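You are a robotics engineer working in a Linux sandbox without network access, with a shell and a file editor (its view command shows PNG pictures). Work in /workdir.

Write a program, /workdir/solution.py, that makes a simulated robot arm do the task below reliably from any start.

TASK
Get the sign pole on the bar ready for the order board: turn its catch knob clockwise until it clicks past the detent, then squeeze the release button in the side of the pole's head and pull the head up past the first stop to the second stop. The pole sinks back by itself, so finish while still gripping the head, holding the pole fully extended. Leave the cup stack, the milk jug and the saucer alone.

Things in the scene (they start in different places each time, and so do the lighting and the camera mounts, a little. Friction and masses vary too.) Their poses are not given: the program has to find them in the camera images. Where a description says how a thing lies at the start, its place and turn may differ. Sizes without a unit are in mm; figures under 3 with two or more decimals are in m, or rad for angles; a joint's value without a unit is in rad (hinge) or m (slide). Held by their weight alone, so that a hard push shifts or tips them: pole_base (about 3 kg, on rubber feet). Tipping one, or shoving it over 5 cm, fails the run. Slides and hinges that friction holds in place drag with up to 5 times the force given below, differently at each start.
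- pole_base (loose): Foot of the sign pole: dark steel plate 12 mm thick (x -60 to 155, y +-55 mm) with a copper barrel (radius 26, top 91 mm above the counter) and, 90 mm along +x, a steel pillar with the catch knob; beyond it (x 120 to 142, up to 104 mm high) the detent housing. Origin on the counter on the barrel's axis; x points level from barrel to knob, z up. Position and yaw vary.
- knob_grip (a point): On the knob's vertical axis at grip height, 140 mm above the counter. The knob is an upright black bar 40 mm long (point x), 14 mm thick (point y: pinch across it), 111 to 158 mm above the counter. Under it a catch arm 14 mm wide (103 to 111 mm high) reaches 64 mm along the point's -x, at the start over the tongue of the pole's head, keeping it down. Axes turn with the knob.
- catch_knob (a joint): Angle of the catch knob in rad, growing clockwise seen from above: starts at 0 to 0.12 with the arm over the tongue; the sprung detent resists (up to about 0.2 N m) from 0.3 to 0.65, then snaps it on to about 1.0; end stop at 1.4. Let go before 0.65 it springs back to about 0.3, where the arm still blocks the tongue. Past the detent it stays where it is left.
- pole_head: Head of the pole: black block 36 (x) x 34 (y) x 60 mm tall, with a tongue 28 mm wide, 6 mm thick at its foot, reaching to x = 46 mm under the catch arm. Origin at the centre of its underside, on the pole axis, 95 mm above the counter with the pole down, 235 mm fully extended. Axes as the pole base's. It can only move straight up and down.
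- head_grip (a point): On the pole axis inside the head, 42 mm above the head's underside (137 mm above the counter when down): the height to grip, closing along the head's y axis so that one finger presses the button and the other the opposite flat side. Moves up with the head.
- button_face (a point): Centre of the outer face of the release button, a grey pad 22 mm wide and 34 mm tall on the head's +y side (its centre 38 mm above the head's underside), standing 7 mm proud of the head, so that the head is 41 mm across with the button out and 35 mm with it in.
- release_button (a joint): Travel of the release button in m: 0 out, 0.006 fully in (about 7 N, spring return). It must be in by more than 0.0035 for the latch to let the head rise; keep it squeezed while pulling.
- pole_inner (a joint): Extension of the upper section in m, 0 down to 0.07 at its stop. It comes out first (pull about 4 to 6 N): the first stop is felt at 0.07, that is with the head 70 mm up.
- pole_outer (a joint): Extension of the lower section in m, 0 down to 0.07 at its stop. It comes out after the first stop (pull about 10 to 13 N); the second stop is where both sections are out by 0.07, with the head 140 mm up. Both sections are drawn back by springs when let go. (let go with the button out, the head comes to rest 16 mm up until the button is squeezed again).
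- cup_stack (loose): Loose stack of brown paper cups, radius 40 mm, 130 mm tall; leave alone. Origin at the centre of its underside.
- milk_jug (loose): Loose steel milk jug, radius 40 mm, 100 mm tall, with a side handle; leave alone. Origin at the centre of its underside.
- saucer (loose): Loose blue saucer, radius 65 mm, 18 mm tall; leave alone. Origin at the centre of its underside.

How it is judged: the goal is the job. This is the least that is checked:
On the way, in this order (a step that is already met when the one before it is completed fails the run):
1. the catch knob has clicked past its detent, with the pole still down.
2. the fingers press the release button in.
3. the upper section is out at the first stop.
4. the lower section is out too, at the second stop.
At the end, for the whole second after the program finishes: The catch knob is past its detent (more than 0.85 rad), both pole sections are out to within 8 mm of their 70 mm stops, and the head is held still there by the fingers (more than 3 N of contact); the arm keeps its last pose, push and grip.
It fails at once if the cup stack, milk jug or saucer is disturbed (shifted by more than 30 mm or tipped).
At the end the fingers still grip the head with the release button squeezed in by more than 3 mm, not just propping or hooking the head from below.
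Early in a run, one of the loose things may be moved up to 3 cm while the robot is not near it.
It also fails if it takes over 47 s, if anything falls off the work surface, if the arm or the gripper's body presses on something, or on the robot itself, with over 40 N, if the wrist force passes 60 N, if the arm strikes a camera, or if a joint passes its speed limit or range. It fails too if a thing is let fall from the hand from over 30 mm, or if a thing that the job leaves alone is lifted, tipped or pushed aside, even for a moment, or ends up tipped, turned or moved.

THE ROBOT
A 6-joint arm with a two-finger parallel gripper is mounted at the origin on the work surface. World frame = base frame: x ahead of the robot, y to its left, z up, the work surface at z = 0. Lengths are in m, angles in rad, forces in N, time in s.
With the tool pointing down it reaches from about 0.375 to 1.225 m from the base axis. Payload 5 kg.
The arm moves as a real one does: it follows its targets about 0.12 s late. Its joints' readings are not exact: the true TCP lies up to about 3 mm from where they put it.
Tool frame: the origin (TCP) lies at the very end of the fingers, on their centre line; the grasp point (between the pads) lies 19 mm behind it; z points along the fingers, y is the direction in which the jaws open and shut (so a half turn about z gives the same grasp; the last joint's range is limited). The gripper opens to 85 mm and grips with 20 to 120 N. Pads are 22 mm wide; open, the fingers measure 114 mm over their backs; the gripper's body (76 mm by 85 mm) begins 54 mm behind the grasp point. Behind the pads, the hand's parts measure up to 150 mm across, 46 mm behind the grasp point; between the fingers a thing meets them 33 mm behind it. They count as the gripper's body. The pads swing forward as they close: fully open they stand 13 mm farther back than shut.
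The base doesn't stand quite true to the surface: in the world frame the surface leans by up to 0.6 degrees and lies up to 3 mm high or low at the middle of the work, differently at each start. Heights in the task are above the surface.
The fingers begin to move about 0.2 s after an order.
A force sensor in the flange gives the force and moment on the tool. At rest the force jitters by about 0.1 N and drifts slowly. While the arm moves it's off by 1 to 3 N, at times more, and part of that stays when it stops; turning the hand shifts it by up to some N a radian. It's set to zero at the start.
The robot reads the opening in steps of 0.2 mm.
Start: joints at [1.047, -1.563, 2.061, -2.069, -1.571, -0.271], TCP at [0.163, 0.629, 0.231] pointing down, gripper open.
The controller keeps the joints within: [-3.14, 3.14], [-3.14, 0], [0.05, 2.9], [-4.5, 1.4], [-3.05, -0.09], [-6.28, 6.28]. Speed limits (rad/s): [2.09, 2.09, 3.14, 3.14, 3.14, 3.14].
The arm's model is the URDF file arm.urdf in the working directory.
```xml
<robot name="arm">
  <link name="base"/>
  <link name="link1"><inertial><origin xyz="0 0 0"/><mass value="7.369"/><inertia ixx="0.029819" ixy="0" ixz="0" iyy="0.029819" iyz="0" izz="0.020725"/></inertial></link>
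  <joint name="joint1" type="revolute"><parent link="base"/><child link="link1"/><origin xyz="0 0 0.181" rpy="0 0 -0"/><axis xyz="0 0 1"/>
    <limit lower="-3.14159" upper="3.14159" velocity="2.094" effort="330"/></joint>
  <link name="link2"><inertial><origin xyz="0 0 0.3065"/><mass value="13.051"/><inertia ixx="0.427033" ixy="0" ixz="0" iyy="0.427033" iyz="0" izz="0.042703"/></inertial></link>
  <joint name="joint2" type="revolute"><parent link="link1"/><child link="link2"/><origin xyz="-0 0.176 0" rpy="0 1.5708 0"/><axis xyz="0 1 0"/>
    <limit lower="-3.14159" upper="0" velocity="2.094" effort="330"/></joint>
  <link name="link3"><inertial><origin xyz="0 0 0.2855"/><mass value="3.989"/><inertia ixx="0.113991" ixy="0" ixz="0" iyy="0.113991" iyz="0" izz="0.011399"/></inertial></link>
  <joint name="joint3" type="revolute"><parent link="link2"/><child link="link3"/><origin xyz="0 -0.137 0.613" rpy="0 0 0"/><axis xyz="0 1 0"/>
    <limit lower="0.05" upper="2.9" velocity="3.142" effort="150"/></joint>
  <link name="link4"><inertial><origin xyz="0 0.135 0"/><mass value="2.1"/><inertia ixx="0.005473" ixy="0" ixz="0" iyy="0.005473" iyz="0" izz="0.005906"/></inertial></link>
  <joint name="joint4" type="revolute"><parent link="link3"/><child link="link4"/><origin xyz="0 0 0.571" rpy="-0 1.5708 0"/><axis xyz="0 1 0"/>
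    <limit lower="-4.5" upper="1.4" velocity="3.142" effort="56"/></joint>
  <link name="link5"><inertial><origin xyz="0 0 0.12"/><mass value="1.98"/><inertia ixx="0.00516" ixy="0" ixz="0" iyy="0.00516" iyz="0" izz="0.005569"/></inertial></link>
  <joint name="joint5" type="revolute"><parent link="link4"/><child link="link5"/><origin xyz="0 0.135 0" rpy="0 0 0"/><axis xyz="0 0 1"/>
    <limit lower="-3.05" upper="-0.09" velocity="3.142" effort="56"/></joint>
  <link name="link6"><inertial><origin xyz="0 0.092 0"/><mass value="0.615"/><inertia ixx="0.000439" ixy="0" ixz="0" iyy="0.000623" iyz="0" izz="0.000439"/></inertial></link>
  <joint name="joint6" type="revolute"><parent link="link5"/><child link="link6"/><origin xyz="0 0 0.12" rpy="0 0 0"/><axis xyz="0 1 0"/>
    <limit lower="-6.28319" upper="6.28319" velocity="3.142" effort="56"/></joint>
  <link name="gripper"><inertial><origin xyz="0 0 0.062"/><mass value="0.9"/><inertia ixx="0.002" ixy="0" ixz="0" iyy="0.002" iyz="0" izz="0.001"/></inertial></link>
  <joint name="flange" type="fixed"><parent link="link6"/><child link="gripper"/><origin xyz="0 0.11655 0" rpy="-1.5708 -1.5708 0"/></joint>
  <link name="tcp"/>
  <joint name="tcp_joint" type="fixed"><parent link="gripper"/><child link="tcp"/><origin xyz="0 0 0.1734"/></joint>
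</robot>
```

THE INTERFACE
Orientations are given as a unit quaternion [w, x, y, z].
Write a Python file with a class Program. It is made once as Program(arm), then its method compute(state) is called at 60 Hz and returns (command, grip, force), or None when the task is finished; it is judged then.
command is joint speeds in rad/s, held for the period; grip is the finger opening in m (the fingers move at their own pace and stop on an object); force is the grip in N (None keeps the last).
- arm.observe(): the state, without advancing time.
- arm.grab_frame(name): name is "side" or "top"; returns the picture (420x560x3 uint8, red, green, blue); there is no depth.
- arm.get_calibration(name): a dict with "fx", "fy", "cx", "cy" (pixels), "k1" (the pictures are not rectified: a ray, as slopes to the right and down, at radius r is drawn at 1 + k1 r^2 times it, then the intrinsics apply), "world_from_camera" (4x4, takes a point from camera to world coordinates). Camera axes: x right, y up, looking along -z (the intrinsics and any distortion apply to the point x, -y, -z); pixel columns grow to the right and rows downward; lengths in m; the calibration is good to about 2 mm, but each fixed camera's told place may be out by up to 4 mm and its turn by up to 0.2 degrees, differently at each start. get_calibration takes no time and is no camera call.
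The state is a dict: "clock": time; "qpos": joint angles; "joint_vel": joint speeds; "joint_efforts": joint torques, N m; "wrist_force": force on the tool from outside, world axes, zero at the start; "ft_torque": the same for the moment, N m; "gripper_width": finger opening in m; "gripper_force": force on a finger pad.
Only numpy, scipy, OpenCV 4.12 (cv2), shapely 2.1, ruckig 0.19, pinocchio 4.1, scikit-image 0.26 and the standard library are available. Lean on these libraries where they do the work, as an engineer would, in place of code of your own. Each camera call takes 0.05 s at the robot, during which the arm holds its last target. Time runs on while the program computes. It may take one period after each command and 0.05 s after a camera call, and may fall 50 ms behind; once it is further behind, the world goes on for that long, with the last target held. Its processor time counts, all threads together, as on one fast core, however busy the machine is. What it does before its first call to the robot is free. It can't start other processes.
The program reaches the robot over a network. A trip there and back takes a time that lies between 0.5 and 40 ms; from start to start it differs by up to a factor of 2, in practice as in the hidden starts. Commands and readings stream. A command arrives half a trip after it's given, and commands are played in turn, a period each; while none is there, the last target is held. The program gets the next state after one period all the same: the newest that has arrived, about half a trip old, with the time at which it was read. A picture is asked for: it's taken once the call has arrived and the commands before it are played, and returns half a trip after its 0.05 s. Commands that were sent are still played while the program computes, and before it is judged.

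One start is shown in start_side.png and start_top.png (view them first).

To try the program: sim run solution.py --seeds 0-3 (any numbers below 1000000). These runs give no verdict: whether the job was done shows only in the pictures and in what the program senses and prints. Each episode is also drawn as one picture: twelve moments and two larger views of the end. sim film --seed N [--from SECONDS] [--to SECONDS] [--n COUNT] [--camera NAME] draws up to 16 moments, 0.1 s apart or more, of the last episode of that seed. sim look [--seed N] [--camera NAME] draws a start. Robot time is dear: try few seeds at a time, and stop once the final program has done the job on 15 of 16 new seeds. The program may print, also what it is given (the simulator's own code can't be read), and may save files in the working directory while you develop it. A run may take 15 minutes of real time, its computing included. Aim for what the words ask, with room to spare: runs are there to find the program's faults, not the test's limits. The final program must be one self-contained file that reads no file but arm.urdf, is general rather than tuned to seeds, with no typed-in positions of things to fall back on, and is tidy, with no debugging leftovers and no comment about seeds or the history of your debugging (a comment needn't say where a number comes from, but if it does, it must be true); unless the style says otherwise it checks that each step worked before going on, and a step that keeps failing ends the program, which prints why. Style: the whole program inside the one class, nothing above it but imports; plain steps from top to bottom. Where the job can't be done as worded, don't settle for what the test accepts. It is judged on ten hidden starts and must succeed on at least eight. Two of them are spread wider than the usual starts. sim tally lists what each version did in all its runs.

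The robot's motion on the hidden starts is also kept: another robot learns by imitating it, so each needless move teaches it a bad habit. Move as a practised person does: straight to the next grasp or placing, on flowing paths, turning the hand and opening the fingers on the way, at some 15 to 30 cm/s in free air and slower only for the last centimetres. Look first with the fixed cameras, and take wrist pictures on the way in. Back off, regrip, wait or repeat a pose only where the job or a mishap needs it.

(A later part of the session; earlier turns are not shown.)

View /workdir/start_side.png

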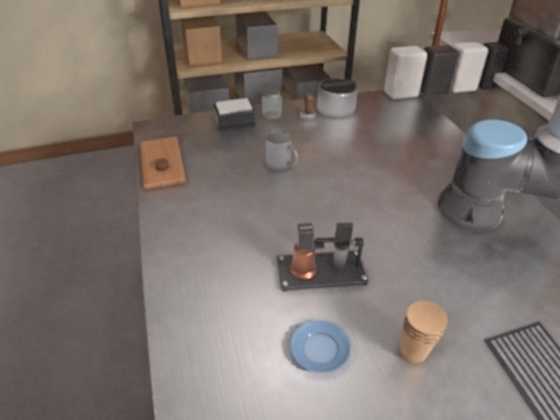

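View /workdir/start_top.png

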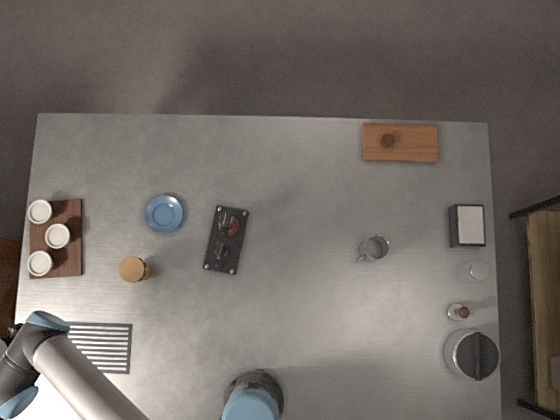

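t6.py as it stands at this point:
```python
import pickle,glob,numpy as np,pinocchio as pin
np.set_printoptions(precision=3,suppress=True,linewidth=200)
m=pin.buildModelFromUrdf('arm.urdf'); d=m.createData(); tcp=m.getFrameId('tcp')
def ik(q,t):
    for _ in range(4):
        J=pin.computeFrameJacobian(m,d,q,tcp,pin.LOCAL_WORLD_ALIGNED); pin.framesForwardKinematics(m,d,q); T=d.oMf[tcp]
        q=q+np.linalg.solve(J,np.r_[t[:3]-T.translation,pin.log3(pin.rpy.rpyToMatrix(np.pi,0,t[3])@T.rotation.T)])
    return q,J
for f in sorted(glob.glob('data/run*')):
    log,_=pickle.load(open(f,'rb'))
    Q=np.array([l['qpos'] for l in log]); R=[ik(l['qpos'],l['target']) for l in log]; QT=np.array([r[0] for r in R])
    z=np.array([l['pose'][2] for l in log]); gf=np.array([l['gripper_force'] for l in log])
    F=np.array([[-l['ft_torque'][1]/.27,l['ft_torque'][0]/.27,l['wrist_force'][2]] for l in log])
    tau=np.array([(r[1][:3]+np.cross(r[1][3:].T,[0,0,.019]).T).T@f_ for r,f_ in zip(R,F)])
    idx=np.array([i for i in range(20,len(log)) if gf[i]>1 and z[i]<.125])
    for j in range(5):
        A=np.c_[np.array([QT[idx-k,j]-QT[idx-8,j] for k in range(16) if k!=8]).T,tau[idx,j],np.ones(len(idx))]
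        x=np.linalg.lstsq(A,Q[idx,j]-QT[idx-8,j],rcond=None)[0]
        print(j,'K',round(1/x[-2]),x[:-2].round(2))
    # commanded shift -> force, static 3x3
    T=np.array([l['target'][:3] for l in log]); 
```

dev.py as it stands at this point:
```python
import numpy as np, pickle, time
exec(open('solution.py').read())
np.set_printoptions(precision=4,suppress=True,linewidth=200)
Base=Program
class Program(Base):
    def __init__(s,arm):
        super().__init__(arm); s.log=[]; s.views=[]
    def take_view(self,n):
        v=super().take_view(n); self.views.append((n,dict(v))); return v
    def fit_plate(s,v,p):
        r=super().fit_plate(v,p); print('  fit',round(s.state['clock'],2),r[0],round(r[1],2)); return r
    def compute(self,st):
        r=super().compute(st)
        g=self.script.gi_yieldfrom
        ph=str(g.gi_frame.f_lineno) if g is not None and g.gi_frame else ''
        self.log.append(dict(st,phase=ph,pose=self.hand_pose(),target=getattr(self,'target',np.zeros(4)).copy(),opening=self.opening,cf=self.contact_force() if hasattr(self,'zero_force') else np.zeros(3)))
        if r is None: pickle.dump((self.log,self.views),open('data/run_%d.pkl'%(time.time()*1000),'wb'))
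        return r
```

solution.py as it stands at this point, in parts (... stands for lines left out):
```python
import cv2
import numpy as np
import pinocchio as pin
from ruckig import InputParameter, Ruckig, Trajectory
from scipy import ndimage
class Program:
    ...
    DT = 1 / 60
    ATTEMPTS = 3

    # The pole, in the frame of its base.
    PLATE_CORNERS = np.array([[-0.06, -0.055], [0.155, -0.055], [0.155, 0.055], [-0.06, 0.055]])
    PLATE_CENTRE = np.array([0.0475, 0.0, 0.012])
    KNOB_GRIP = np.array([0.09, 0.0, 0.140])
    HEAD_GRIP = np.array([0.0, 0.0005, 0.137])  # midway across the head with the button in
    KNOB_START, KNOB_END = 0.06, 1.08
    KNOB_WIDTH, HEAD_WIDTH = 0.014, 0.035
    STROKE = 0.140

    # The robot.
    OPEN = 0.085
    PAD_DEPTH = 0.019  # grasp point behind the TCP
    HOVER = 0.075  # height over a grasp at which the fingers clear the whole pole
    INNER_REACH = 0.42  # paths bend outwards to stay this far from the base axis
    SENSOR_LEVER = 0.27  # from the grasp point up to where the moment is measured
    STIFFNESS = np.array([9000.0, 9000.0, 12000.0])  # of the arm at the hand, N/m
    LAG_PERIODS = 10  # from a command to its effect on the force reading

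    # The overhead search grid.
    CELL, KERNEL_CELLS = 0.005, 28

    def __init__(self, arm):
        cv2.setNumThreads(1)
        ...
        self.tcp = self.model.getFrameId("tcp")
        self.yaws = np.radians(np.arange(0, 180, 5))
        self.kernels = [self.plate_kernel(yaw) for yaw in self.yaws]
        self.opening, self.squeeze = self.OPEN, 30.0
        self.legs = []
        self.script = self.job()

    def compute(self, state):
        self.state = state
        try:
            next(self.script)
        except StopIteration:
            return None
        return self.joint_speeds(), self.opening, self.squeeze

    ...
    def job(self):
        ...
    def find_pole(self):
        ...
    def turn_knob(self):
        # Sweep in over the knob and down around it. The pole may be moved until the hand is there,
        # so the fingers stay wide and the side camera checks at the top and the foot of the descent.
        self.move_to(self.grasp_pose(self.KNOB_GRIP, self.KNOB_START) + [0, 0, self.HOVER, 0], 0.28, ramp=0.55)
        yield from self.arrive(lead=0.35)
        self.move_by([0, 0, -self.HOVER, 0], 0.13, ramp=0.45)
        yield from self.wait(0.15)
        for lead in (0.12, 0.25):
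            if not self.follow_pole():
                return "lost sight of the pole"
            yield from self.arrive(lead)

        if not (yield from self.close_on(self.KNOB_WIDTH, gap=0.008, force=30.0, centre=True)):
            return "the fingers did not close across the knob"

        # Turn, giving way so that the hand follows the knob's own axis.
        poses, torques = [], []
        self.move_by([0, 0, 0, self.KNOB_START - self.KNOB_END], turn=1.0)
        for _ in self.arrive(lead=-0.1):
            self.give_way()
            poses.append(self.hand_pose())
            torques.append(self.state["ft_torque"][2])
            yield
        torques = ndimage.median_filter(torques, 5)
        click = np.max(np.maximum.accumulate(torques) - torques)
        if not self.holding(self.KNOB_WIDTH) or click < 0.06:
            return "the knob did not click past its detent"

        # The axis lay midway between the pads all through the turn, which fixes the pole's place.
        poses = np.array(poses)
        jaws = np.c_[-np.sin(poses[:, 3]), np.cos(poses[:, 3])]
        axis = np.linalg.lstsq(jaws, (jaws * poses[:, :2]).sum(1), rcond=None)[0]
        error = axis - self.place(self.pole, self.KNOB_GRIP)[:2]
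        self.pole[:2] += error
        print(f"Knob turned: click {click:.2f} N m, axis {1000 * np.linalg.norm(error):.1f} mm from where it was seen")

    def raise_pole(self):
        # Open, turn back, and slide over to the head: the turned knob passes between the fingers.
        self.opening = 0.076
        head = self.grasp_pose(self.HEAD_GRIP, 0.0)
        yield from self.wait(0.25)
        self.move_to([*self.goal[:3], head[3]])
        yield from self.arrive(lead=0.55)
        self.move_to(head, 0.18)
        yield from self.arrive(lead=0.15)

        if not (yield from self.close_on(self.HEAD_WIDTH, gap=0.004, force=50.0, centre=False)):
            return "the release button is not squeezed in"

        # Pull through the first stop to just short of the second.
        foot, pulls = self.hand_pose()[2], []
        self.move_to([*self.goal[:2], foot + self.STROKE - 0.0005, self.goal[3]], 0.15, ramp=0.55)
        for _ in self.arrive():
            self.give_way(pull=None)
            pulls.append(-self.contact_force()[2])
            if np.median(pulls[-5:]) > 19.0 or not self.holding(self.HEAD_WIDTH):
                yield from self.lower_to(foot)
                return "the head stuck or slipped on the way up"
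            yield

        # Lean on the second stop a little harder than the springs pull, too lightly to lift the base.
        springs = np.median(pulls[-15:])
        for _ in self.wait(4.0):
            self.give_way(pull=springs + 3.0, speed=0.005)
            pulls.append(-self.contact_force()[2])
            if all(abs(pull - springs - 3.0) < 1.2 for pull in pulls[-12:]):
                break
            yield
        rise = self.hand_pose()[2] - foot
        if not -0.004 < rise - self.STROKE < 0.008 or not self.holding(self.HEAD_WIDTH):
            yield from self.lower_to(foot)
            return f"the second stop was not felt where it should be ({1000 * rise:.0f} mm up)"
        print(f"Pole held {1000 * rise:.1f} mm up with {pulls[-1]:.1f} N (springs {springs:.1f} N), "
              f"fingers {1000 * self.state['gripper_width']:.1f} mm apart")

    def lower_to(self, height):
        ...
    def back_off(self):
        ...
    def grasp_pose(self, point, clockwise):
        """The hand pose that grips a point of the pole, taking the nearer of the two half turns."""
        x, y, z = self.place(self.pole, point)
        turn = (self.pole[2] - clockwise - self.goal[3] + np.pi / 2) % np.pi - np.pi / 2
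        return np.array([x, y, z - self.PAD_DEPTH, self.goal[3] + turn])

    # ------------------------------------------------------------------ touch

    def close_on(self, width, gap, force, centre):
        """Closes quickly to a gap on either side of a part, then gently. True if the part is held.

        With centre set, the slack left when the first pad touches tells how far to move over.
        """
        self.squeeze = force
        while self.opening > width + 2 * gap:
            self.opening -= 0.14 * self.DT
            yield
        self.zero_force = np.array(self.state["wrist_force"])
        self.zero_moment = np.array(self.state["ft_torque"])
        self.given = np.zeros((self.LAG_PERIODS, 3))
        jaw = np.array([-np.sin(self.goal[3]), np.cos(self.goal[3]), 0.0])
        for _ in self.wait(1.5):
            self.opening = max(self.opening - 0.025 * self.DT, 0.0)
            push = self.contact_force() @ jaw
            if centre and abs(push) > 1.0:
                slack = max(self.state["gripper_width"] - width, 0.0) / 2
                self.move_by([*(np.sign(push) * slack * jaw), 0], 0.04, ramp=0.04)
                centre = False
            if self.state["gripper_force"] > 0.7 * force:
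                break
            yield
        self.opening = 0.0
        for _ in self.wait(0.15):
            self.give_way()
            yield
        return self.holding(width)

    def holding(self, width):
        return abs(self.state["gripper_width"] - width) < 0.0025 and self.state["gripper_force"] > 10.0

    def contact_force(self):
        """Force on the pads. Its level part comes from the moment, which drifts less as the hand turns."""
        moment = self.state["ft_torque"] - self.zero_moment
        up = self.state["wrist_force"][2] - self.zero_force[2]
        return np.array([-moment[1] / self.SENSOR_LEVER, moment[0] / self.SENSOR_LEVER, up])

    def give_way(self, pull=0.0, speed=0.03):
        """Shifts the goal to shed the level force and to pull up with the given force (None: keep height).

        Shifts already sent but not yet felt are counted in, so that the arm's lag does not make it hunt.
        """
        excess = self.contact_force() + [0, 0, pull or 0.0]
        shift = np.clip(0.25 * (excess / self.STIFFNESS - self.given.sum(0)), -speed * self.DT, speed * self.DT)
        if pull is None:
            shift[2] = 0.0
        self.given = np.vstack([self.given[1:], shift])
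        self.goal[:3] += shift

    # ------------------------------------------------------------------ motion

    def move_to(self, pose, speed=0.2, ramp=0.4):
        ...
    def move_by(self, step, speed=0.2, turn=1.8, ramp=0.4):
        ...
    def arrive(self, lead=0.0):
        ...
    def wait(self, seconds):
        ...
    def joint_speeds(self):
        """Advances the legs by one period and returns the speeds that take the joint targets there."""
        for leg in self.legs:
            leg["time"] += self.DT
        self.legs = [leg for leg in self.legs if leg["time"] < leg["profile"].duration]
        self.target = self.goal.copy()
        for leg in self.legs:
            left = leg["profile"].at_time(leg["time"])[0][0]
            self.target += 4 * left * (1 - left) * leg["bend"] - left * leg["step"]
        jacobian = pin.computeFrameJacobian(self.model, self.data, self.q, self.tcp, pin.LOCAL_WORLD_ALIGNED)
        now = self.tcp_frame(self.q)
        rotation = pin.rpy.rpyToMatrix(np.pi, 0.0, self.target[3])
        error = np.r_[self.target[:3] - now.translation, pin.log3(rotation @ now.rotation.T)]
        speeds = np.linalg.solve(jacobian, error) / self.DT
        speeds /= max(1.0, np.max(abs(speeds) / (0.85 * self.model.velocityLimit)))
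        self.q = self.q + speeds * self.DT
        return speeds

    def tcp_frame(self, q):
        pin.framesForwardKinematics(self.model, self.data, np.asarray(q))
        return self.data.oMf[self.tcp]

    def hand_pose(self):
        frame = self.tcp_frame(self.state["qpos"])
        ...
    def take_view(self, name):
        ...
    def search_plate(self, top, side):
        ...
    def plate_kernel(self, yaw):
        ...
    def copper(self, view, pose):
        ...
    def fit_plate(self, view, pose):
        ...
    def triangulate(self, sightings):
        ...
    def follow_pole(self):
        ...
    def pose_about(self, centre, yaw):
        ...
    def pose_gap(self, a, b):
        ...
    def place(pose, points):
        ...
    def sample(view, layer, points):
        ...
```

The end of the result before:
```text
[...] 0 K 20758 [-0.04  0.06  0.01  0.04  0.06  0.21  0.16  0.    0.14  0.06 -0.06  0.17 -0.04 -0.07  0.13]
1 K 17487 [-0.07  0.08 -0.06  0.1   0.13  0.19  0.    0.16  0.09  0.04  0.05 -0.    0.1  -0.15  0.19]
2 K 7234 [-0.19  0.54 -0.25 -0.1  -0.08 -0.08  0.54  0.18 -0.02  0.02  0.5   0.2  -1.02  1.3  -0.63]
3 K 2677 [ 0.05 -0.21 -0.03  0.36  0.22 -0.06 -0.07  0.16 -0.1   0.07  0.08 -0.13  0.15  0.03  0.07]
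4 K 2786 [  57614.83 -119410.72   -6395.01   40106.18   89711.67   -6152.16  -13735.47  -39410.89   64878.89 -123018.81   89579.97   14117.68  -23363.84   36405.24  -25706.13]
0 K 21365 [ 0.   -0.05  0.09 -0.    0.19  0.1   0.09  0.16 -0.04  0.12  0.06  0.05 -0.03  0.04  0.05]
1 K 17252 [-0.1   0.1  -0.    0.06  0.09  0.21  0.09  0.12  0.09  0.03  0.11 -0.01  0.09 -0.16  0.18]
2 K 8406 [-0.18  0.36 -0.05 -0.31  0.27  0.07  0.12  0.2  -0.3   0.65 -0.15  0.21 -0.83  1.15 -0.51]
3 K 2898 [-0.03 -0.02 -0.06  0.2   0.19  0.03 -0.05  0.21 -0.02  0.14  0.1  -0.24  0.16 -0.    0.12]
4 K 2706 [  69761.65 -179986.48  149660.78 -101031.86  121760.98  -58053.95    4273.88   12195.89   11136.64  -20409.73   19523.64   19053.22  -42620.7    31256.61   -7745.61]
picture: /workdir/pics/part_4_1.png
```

```bash
cd /workdir; cat >> t6.py <<'E'
K=np.array([20000,17500,7500,2700,2700,2700.])
for r in (.4,.55,.7,.85):
    q=log[300]['qpos']
    for _ in range(3): q,J=ik(q,np.array([r,0,.14,1.]))
    C=J[:3]@np.diag(1/K)@J[:3].T; w,v=np.linalg.eigh(C); print(r,1e-3/w); print(v.T)
E
python3 t6.py | tail -16; python3 -c "
import cv2,numpy as np,pickle,glob
im=cv2.imread('pics/part_4_1.png')
t=[cv2.resize(im[r*225+90:r*225+150,c*300+75:c*300+135],None,fx=5,fy=5,interpolation=cv2.INTER_CUBIC) for r in range(4) for c in range(4)]
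cv2.imwrite('/tmp/r.png',np.vstack([np.hstack(t[i*4:i*4+4]) for i in range(4)]))
log,_=pickle.load(open(sorted(glob.glob('data/run*'))[-1],'rb'))
for l in log[46:140:6]: print(round(l['clock'],2), np.linalg.norm(l['pose'][:3]-[.525,.292,0]).round(3),np.linalg.norm(l['pose'][:2]-[.525,.292]).round(3))
"
```

View /tmp/r.png

```text
0.4 [126.318  26.525   7.472]
[[ 0.607 -0.218 -0.764]
 [ 0.412  0.909  0.068]
 [-0.679  0.356 -0.642]]
0.55 [86.045 22.289  7.109]
[[ 0.624 -0.117 -0.773]
 [ 0.291  0.953  0.09 ]
 [-0.726  0.281 -0.628]]
0.7 [57.784 18.404  6.89 ]
[[ 0.673 -0.062 -0.737]
 [ 0.212  0.971  0.112]
 [-0.708  0.232 -0.667]]
0.85 [43.27  15.121  6.648]
[[ 0.743 -0.028 -0.669]
 [ 0.151  0.98   0.127]
 [-0.652  0.196 -0.733]]
0.88 0.457 0.397
0.98 0.432 0.37
1.08 0.408 0.343
1.18 0.384 0.316
1.28 0.361 0.289
1.38 0.339 0.262
1.48 0.318 0.236
1.58 0.298 0.209
1.68 0.279 0.184
1.78 0.262 0.159
1.88 0.247 0.136
1.98 0.234 0.114
2.08 0.224 0.096
2.18 0.217 0.083
2.28 0.214 0.079
2.38 0.214 0.082
```

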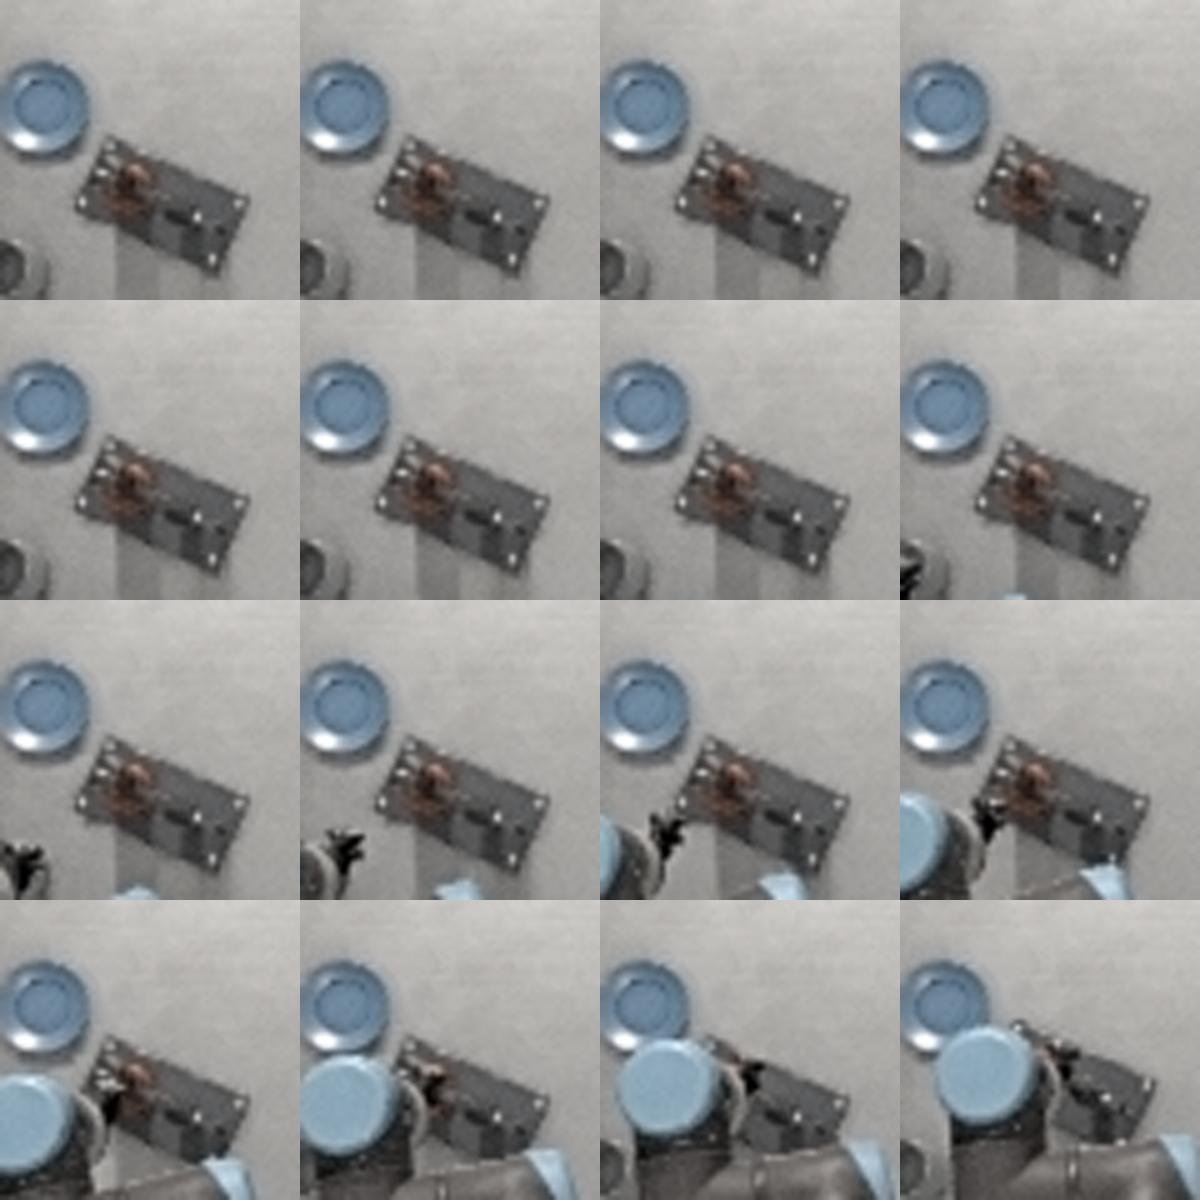

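```bash
cd /workdir; sim film --seed 0 --from 2.6 --to 3.3 --n 8; python3 -c "
import cv2,numpy as np
im=cv2.imread('pics/part_5_0.png'); print(im.shape)
w=im.shape[1]//4 if im.shape[0]==450 else im.shape[1]//3; k=im.shape[1]//w; h=w*3//4; s=w/300
fr=[im[r*h:r*h+h,c*w:c*w+w] for r in range(im.shape[0]//h) for c in range(k)][:8]
for i in range(1,8): print(round(2.6+i*.1,1), np.abs(fr[i].astype(float)-fr[i-1])[int(115*s):int(132*s),int(138*s):int(162*s)].mean().round(1))
"
python3 - <<'E'
s=open('solution.py').read()
s=s.replace("""    STIFFNESS = np.array([9000.0, 9000.0, 12000.0])  # of the arm at the hand, N/m
""","""    JOINT_STIFFNESS = np.array([20000.0, 17500.0, 7500.0, 2700.0, 2700.0, 2700.0])  # N m/rad
""")
s=s.replace("""        excess = self.contact_force() + [0, 0, pull or 0.0]
        shift = np.clip(0.25 * (excess / self.STIFFNESS - self.given.sum(0)), -speed * self.DT, speed * self.DT)
        if pull is None:
            shift[2] = 0.0
""","""        excess = self.contact_force() + [0, 0, pull or 0.0]
        if pull is None:
            excess[2] = 0.0
        jacobian = self.jacobian()[:3]
        bend = jacobian @ (jacobian.T @ excess / self.JOINT_STIFFNESS)
        shift = 0.3 * (1.3 * bend - self.given.sum(0))
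        if pull is None:
            shift[2] = 0.0
""")
s=s.replace("def give_way(self, pull=0.0, speed=0.03)","def give_way(self, pull=0.0)").replace("springs + 3.0, speed=0.005)","springs + 3.0)")
s=s.replace("""        jacobian = pin.computeFrameJacobian(self.model, self.data, self.q, self.tcp, pin.LOCAL_WORLD_ALIGNED)
        now =""","""        jacobian = self.jacobian()
        now =""")
s=s.replace("""    def tcp_frame(""","""    def jacobian(self):
        return pin.computeFrameJacobian(self.model, self.data, self.q, self.tcp, pin.LOCAL_WORLD_ALIGNED)

    def tcp_frame(""")
s=s.replace("foot + self.STROKE - 0.0005","foot + self.STROKE + 0.001")
open('solution.py','w').write(s)
E
sim run dev.py --seeds 1; python3 plot.py -1 3
```

View /tmp/p.png

```text
picture: /workdir/pics/part_5_0.png
(900, 1200, 3)
2.7 0.3
2.8 0.1
2.9 0.6
3.0 0.4
3.1 21.6
3.2 0.2
3.3 0.1
seed 1: ran (12.02 s)
  peaks (forces smoothed over 0.04 s; joint_speed as a share of its limit): {'wrist_N': 19.47, 'joint_speed': 0.56}
  printed:
      fit 0.0 [ 0.5218  0.2972 -1.9951] 0.73
      fit 0.0 [ 0.5272  0.288  -2.0031] 0.65
    Pole at x 0.525, y 0.292, yaw -2.00
      fit 2.38 [ 0.5507  0.2788 -2.0071] 0.62
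    The pole was moved by 25 mm
      fit 3.2 [ 0.5506  0.2788 -2.0031] 0.63
    Knob turned: click 0.28 N m, axis 3.4 mm from where it was seen
    Pole held 140.7 mm up with 13.7 N (springs 10.8 N), fingers 33.5 mm apart
seed 1 drawn, picture: /workdir/pics/film_6_1.png
1 run
```

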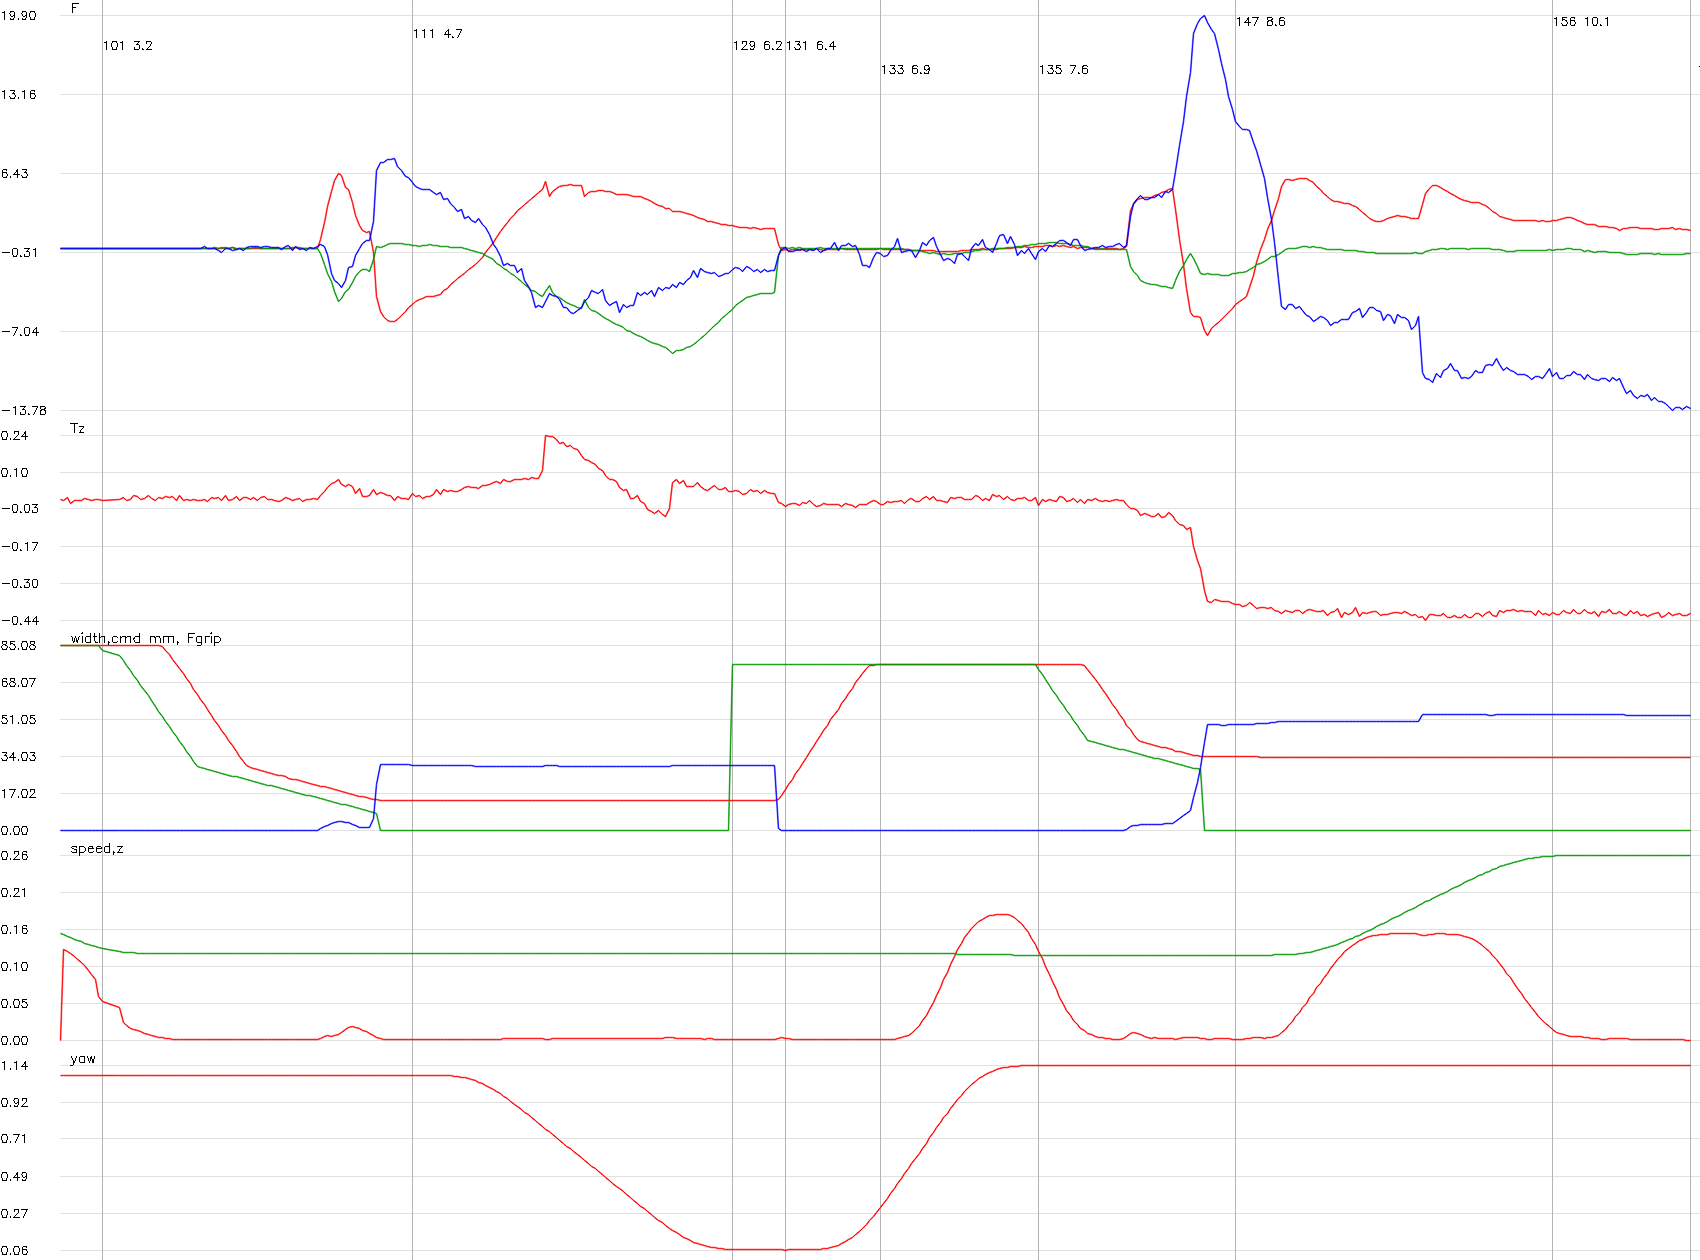

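```bash
cd /workdir; python3 - <<'E'
s=open('solution.py').read()
def rep(a,b):
    global s
    assert s.count(a)==1,a
    s=s.replace(a,b)
rep("""np.array([0.0, 0.0005, 0.137])  # midway across the head with the button in""","np.array([0.0, 0.0, 0.137])")
rep("KNOB_WIDTH, HEAD_WIDTH = 0.014, 0.035","KNOB_WIDTH, HEAD_WIDTH = 0.014, 0.034\n    BUTTON_PROUD = 0.007")
rep("""    LAG_PERIODS""","""    PAD_STIFFNESS = 35000.0  # N/m
    LAG_PERIODS""")
rep("""        bend = jacobian @ (jacobian.T @ excess / self.JOINT_STIFFNESS)
        shift = 0.3 * (1.3 * bend - self.given.sum(0))""","""        strain = jacobian @ (jacobian.T @ excess / self.JOINT_STIFFNESS) + excess / self.PAD_STIFFNESS
        shift = 0.3 * (1.15 * strain - self.given.sum(0))""")
rep("self.wait(0.15)\n        for lead","self.wait(0.25)\n        for lead")
rep("gap=0.008, force=30.0, centre=True","proud=0.0, gap=0.008, force=30.0")
rep("gap=0.004, force=50.0, centre=False","proud=self.BUTTON_PROUD, gap=0.003, force=45.0")
a=s.index("    def close_on"); b=s.index("    def holding")
s=s[:a]+'''    def close_on(self, width, proud, gap, force):
        """Closes quickly to within a gap of a part, then gently. True if the part is held.

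        The part has a button standing proud of its +y side, or none. The opening at which the
        first pad touches tells where the part's middle is, and the hand moves over to it.
        """
        self.squeeze = force
        while self.opening > width + 2 * (proud + gap):
            self.opening -= 0.14 * self.DT
            yield
        self.zero_force = np.array(self.state["wrist_force"])
        self.zero_moment = np.array(self.state["ft_torque"])
        self.given = np.zeros((self.LAG_PERIODS, 3))
        across, touched = np.array([-np.sin(self.pole[2]), np.cos(self.pole[2]), 0.0]), False
        for _ in self.wait(1.5):
            self.opening = max(self.opening - 0.028 * self.DT, 0.0)
            push = self.contact_force() @ across
            if not touched and abs(push) > 1.0:
                touched = True
                slack = (self.state["gripper_width"] - width) / 2
                self.move_by([*((slack - proud if push > 0 else -slack) * across), 0], 0.04, ramp=0.04)
            if self.state["gripper_force"] > 0.7 * force:
                break
            yield
        self.opening = 0.0
        for _ in self.wait(0.1):
            self.give_way()
            yield
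        return self.holding(width)

'''+s[b:]
open('solution.py','w').write(s)
s=open('dev.py').read()
s=s.replace("    def compute(self","""    def move_by(s,step,*a,**k):
        if k.get('ramp')==0.04: print('  centre',np.array(step[:2])@[-np.sin(s.pole[2]),np.cos(s.pole[2])]*1e3,s.state['gripper_width'])
        super().move_by(step,*a,**k)
    def compute(self""")
open('dev.py','w').write(s)
E
sim run dev.py --seeds 2; python3 plot.py -1 2; cp /tmp/p.png /tmp/p0.png;  sim run dev.py --seeds 3; python3 plot.py -1 2
```

View /tmp/p0.png

View /tmp/p.png

```text
seed 2: ran (12.54 s)
  peaks (forces smoothed over 0.04 s; joint_speed as a share of its limit): {'wrist_N': 14.73, 'joint_speed': 0.56}
  printed:
      fit 0.0 [ 0.541   0.064  -3.1856] 0.87
      fit 0.0 [ 0.542   0.071  -3.2056] 0.56
    Pole at x 0.541, y 0.067, yaw -3.20
      fit 2.84 [ 0.5567  0.0811 -3.2056] 0.57
    The pole was moved by 18 mm
      fit 3.55 [ 0.5567  0.0811 -3.2056] 0.57
      centre 2.3210000000000006 0.018642000000000002
    Knob turned: click 0.24 N m, axis 4.3 mm from where it was seen
      centre -1.8924999999999992 0.044215000000000004
    Pole held 140.5 mm up with 13.9 N (springs 11.4 N), fingers 33.7 mm apart
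seed 2 drawn, picture: /workdir/pics/film_7_2.png
1 run
seed 3: ran (13.62 s)
  peaks (forces smoothed over 0.04 s; joint_speed as a share of its limit): {'wrist_N': 13.79, 'joint_speed': 0.56}
  printed:
      fit 0.0 [ 0.6239 -0.1283 -3.2096] 0.86
      fit 0.0 [ 0.6237 -0.1194 -3.2216] 0.5
    Pole at x 0.623, y -0.125, yaw -3.22
      fit 3.57 [ 0.6446 -0.1277 -3.2256] 0.5
    The pole was moved by 23 mm
      fit 4.28 [ 0.6447 -0.1274 -3.2176] 0.49
      centre -2.799000000000001 0.019598
    Knob turned: click 0.27 N m, axis 3.3 mm from where it was seen
      centre 0.019499999999997818 0.048039
    Pole held 140.6 mm up with 13.8 N (springs 11.2 N), fingers 33.5 mm apart
seed 3 drawn, picture: /workdir/pics/film_8_3.png
1 run
```

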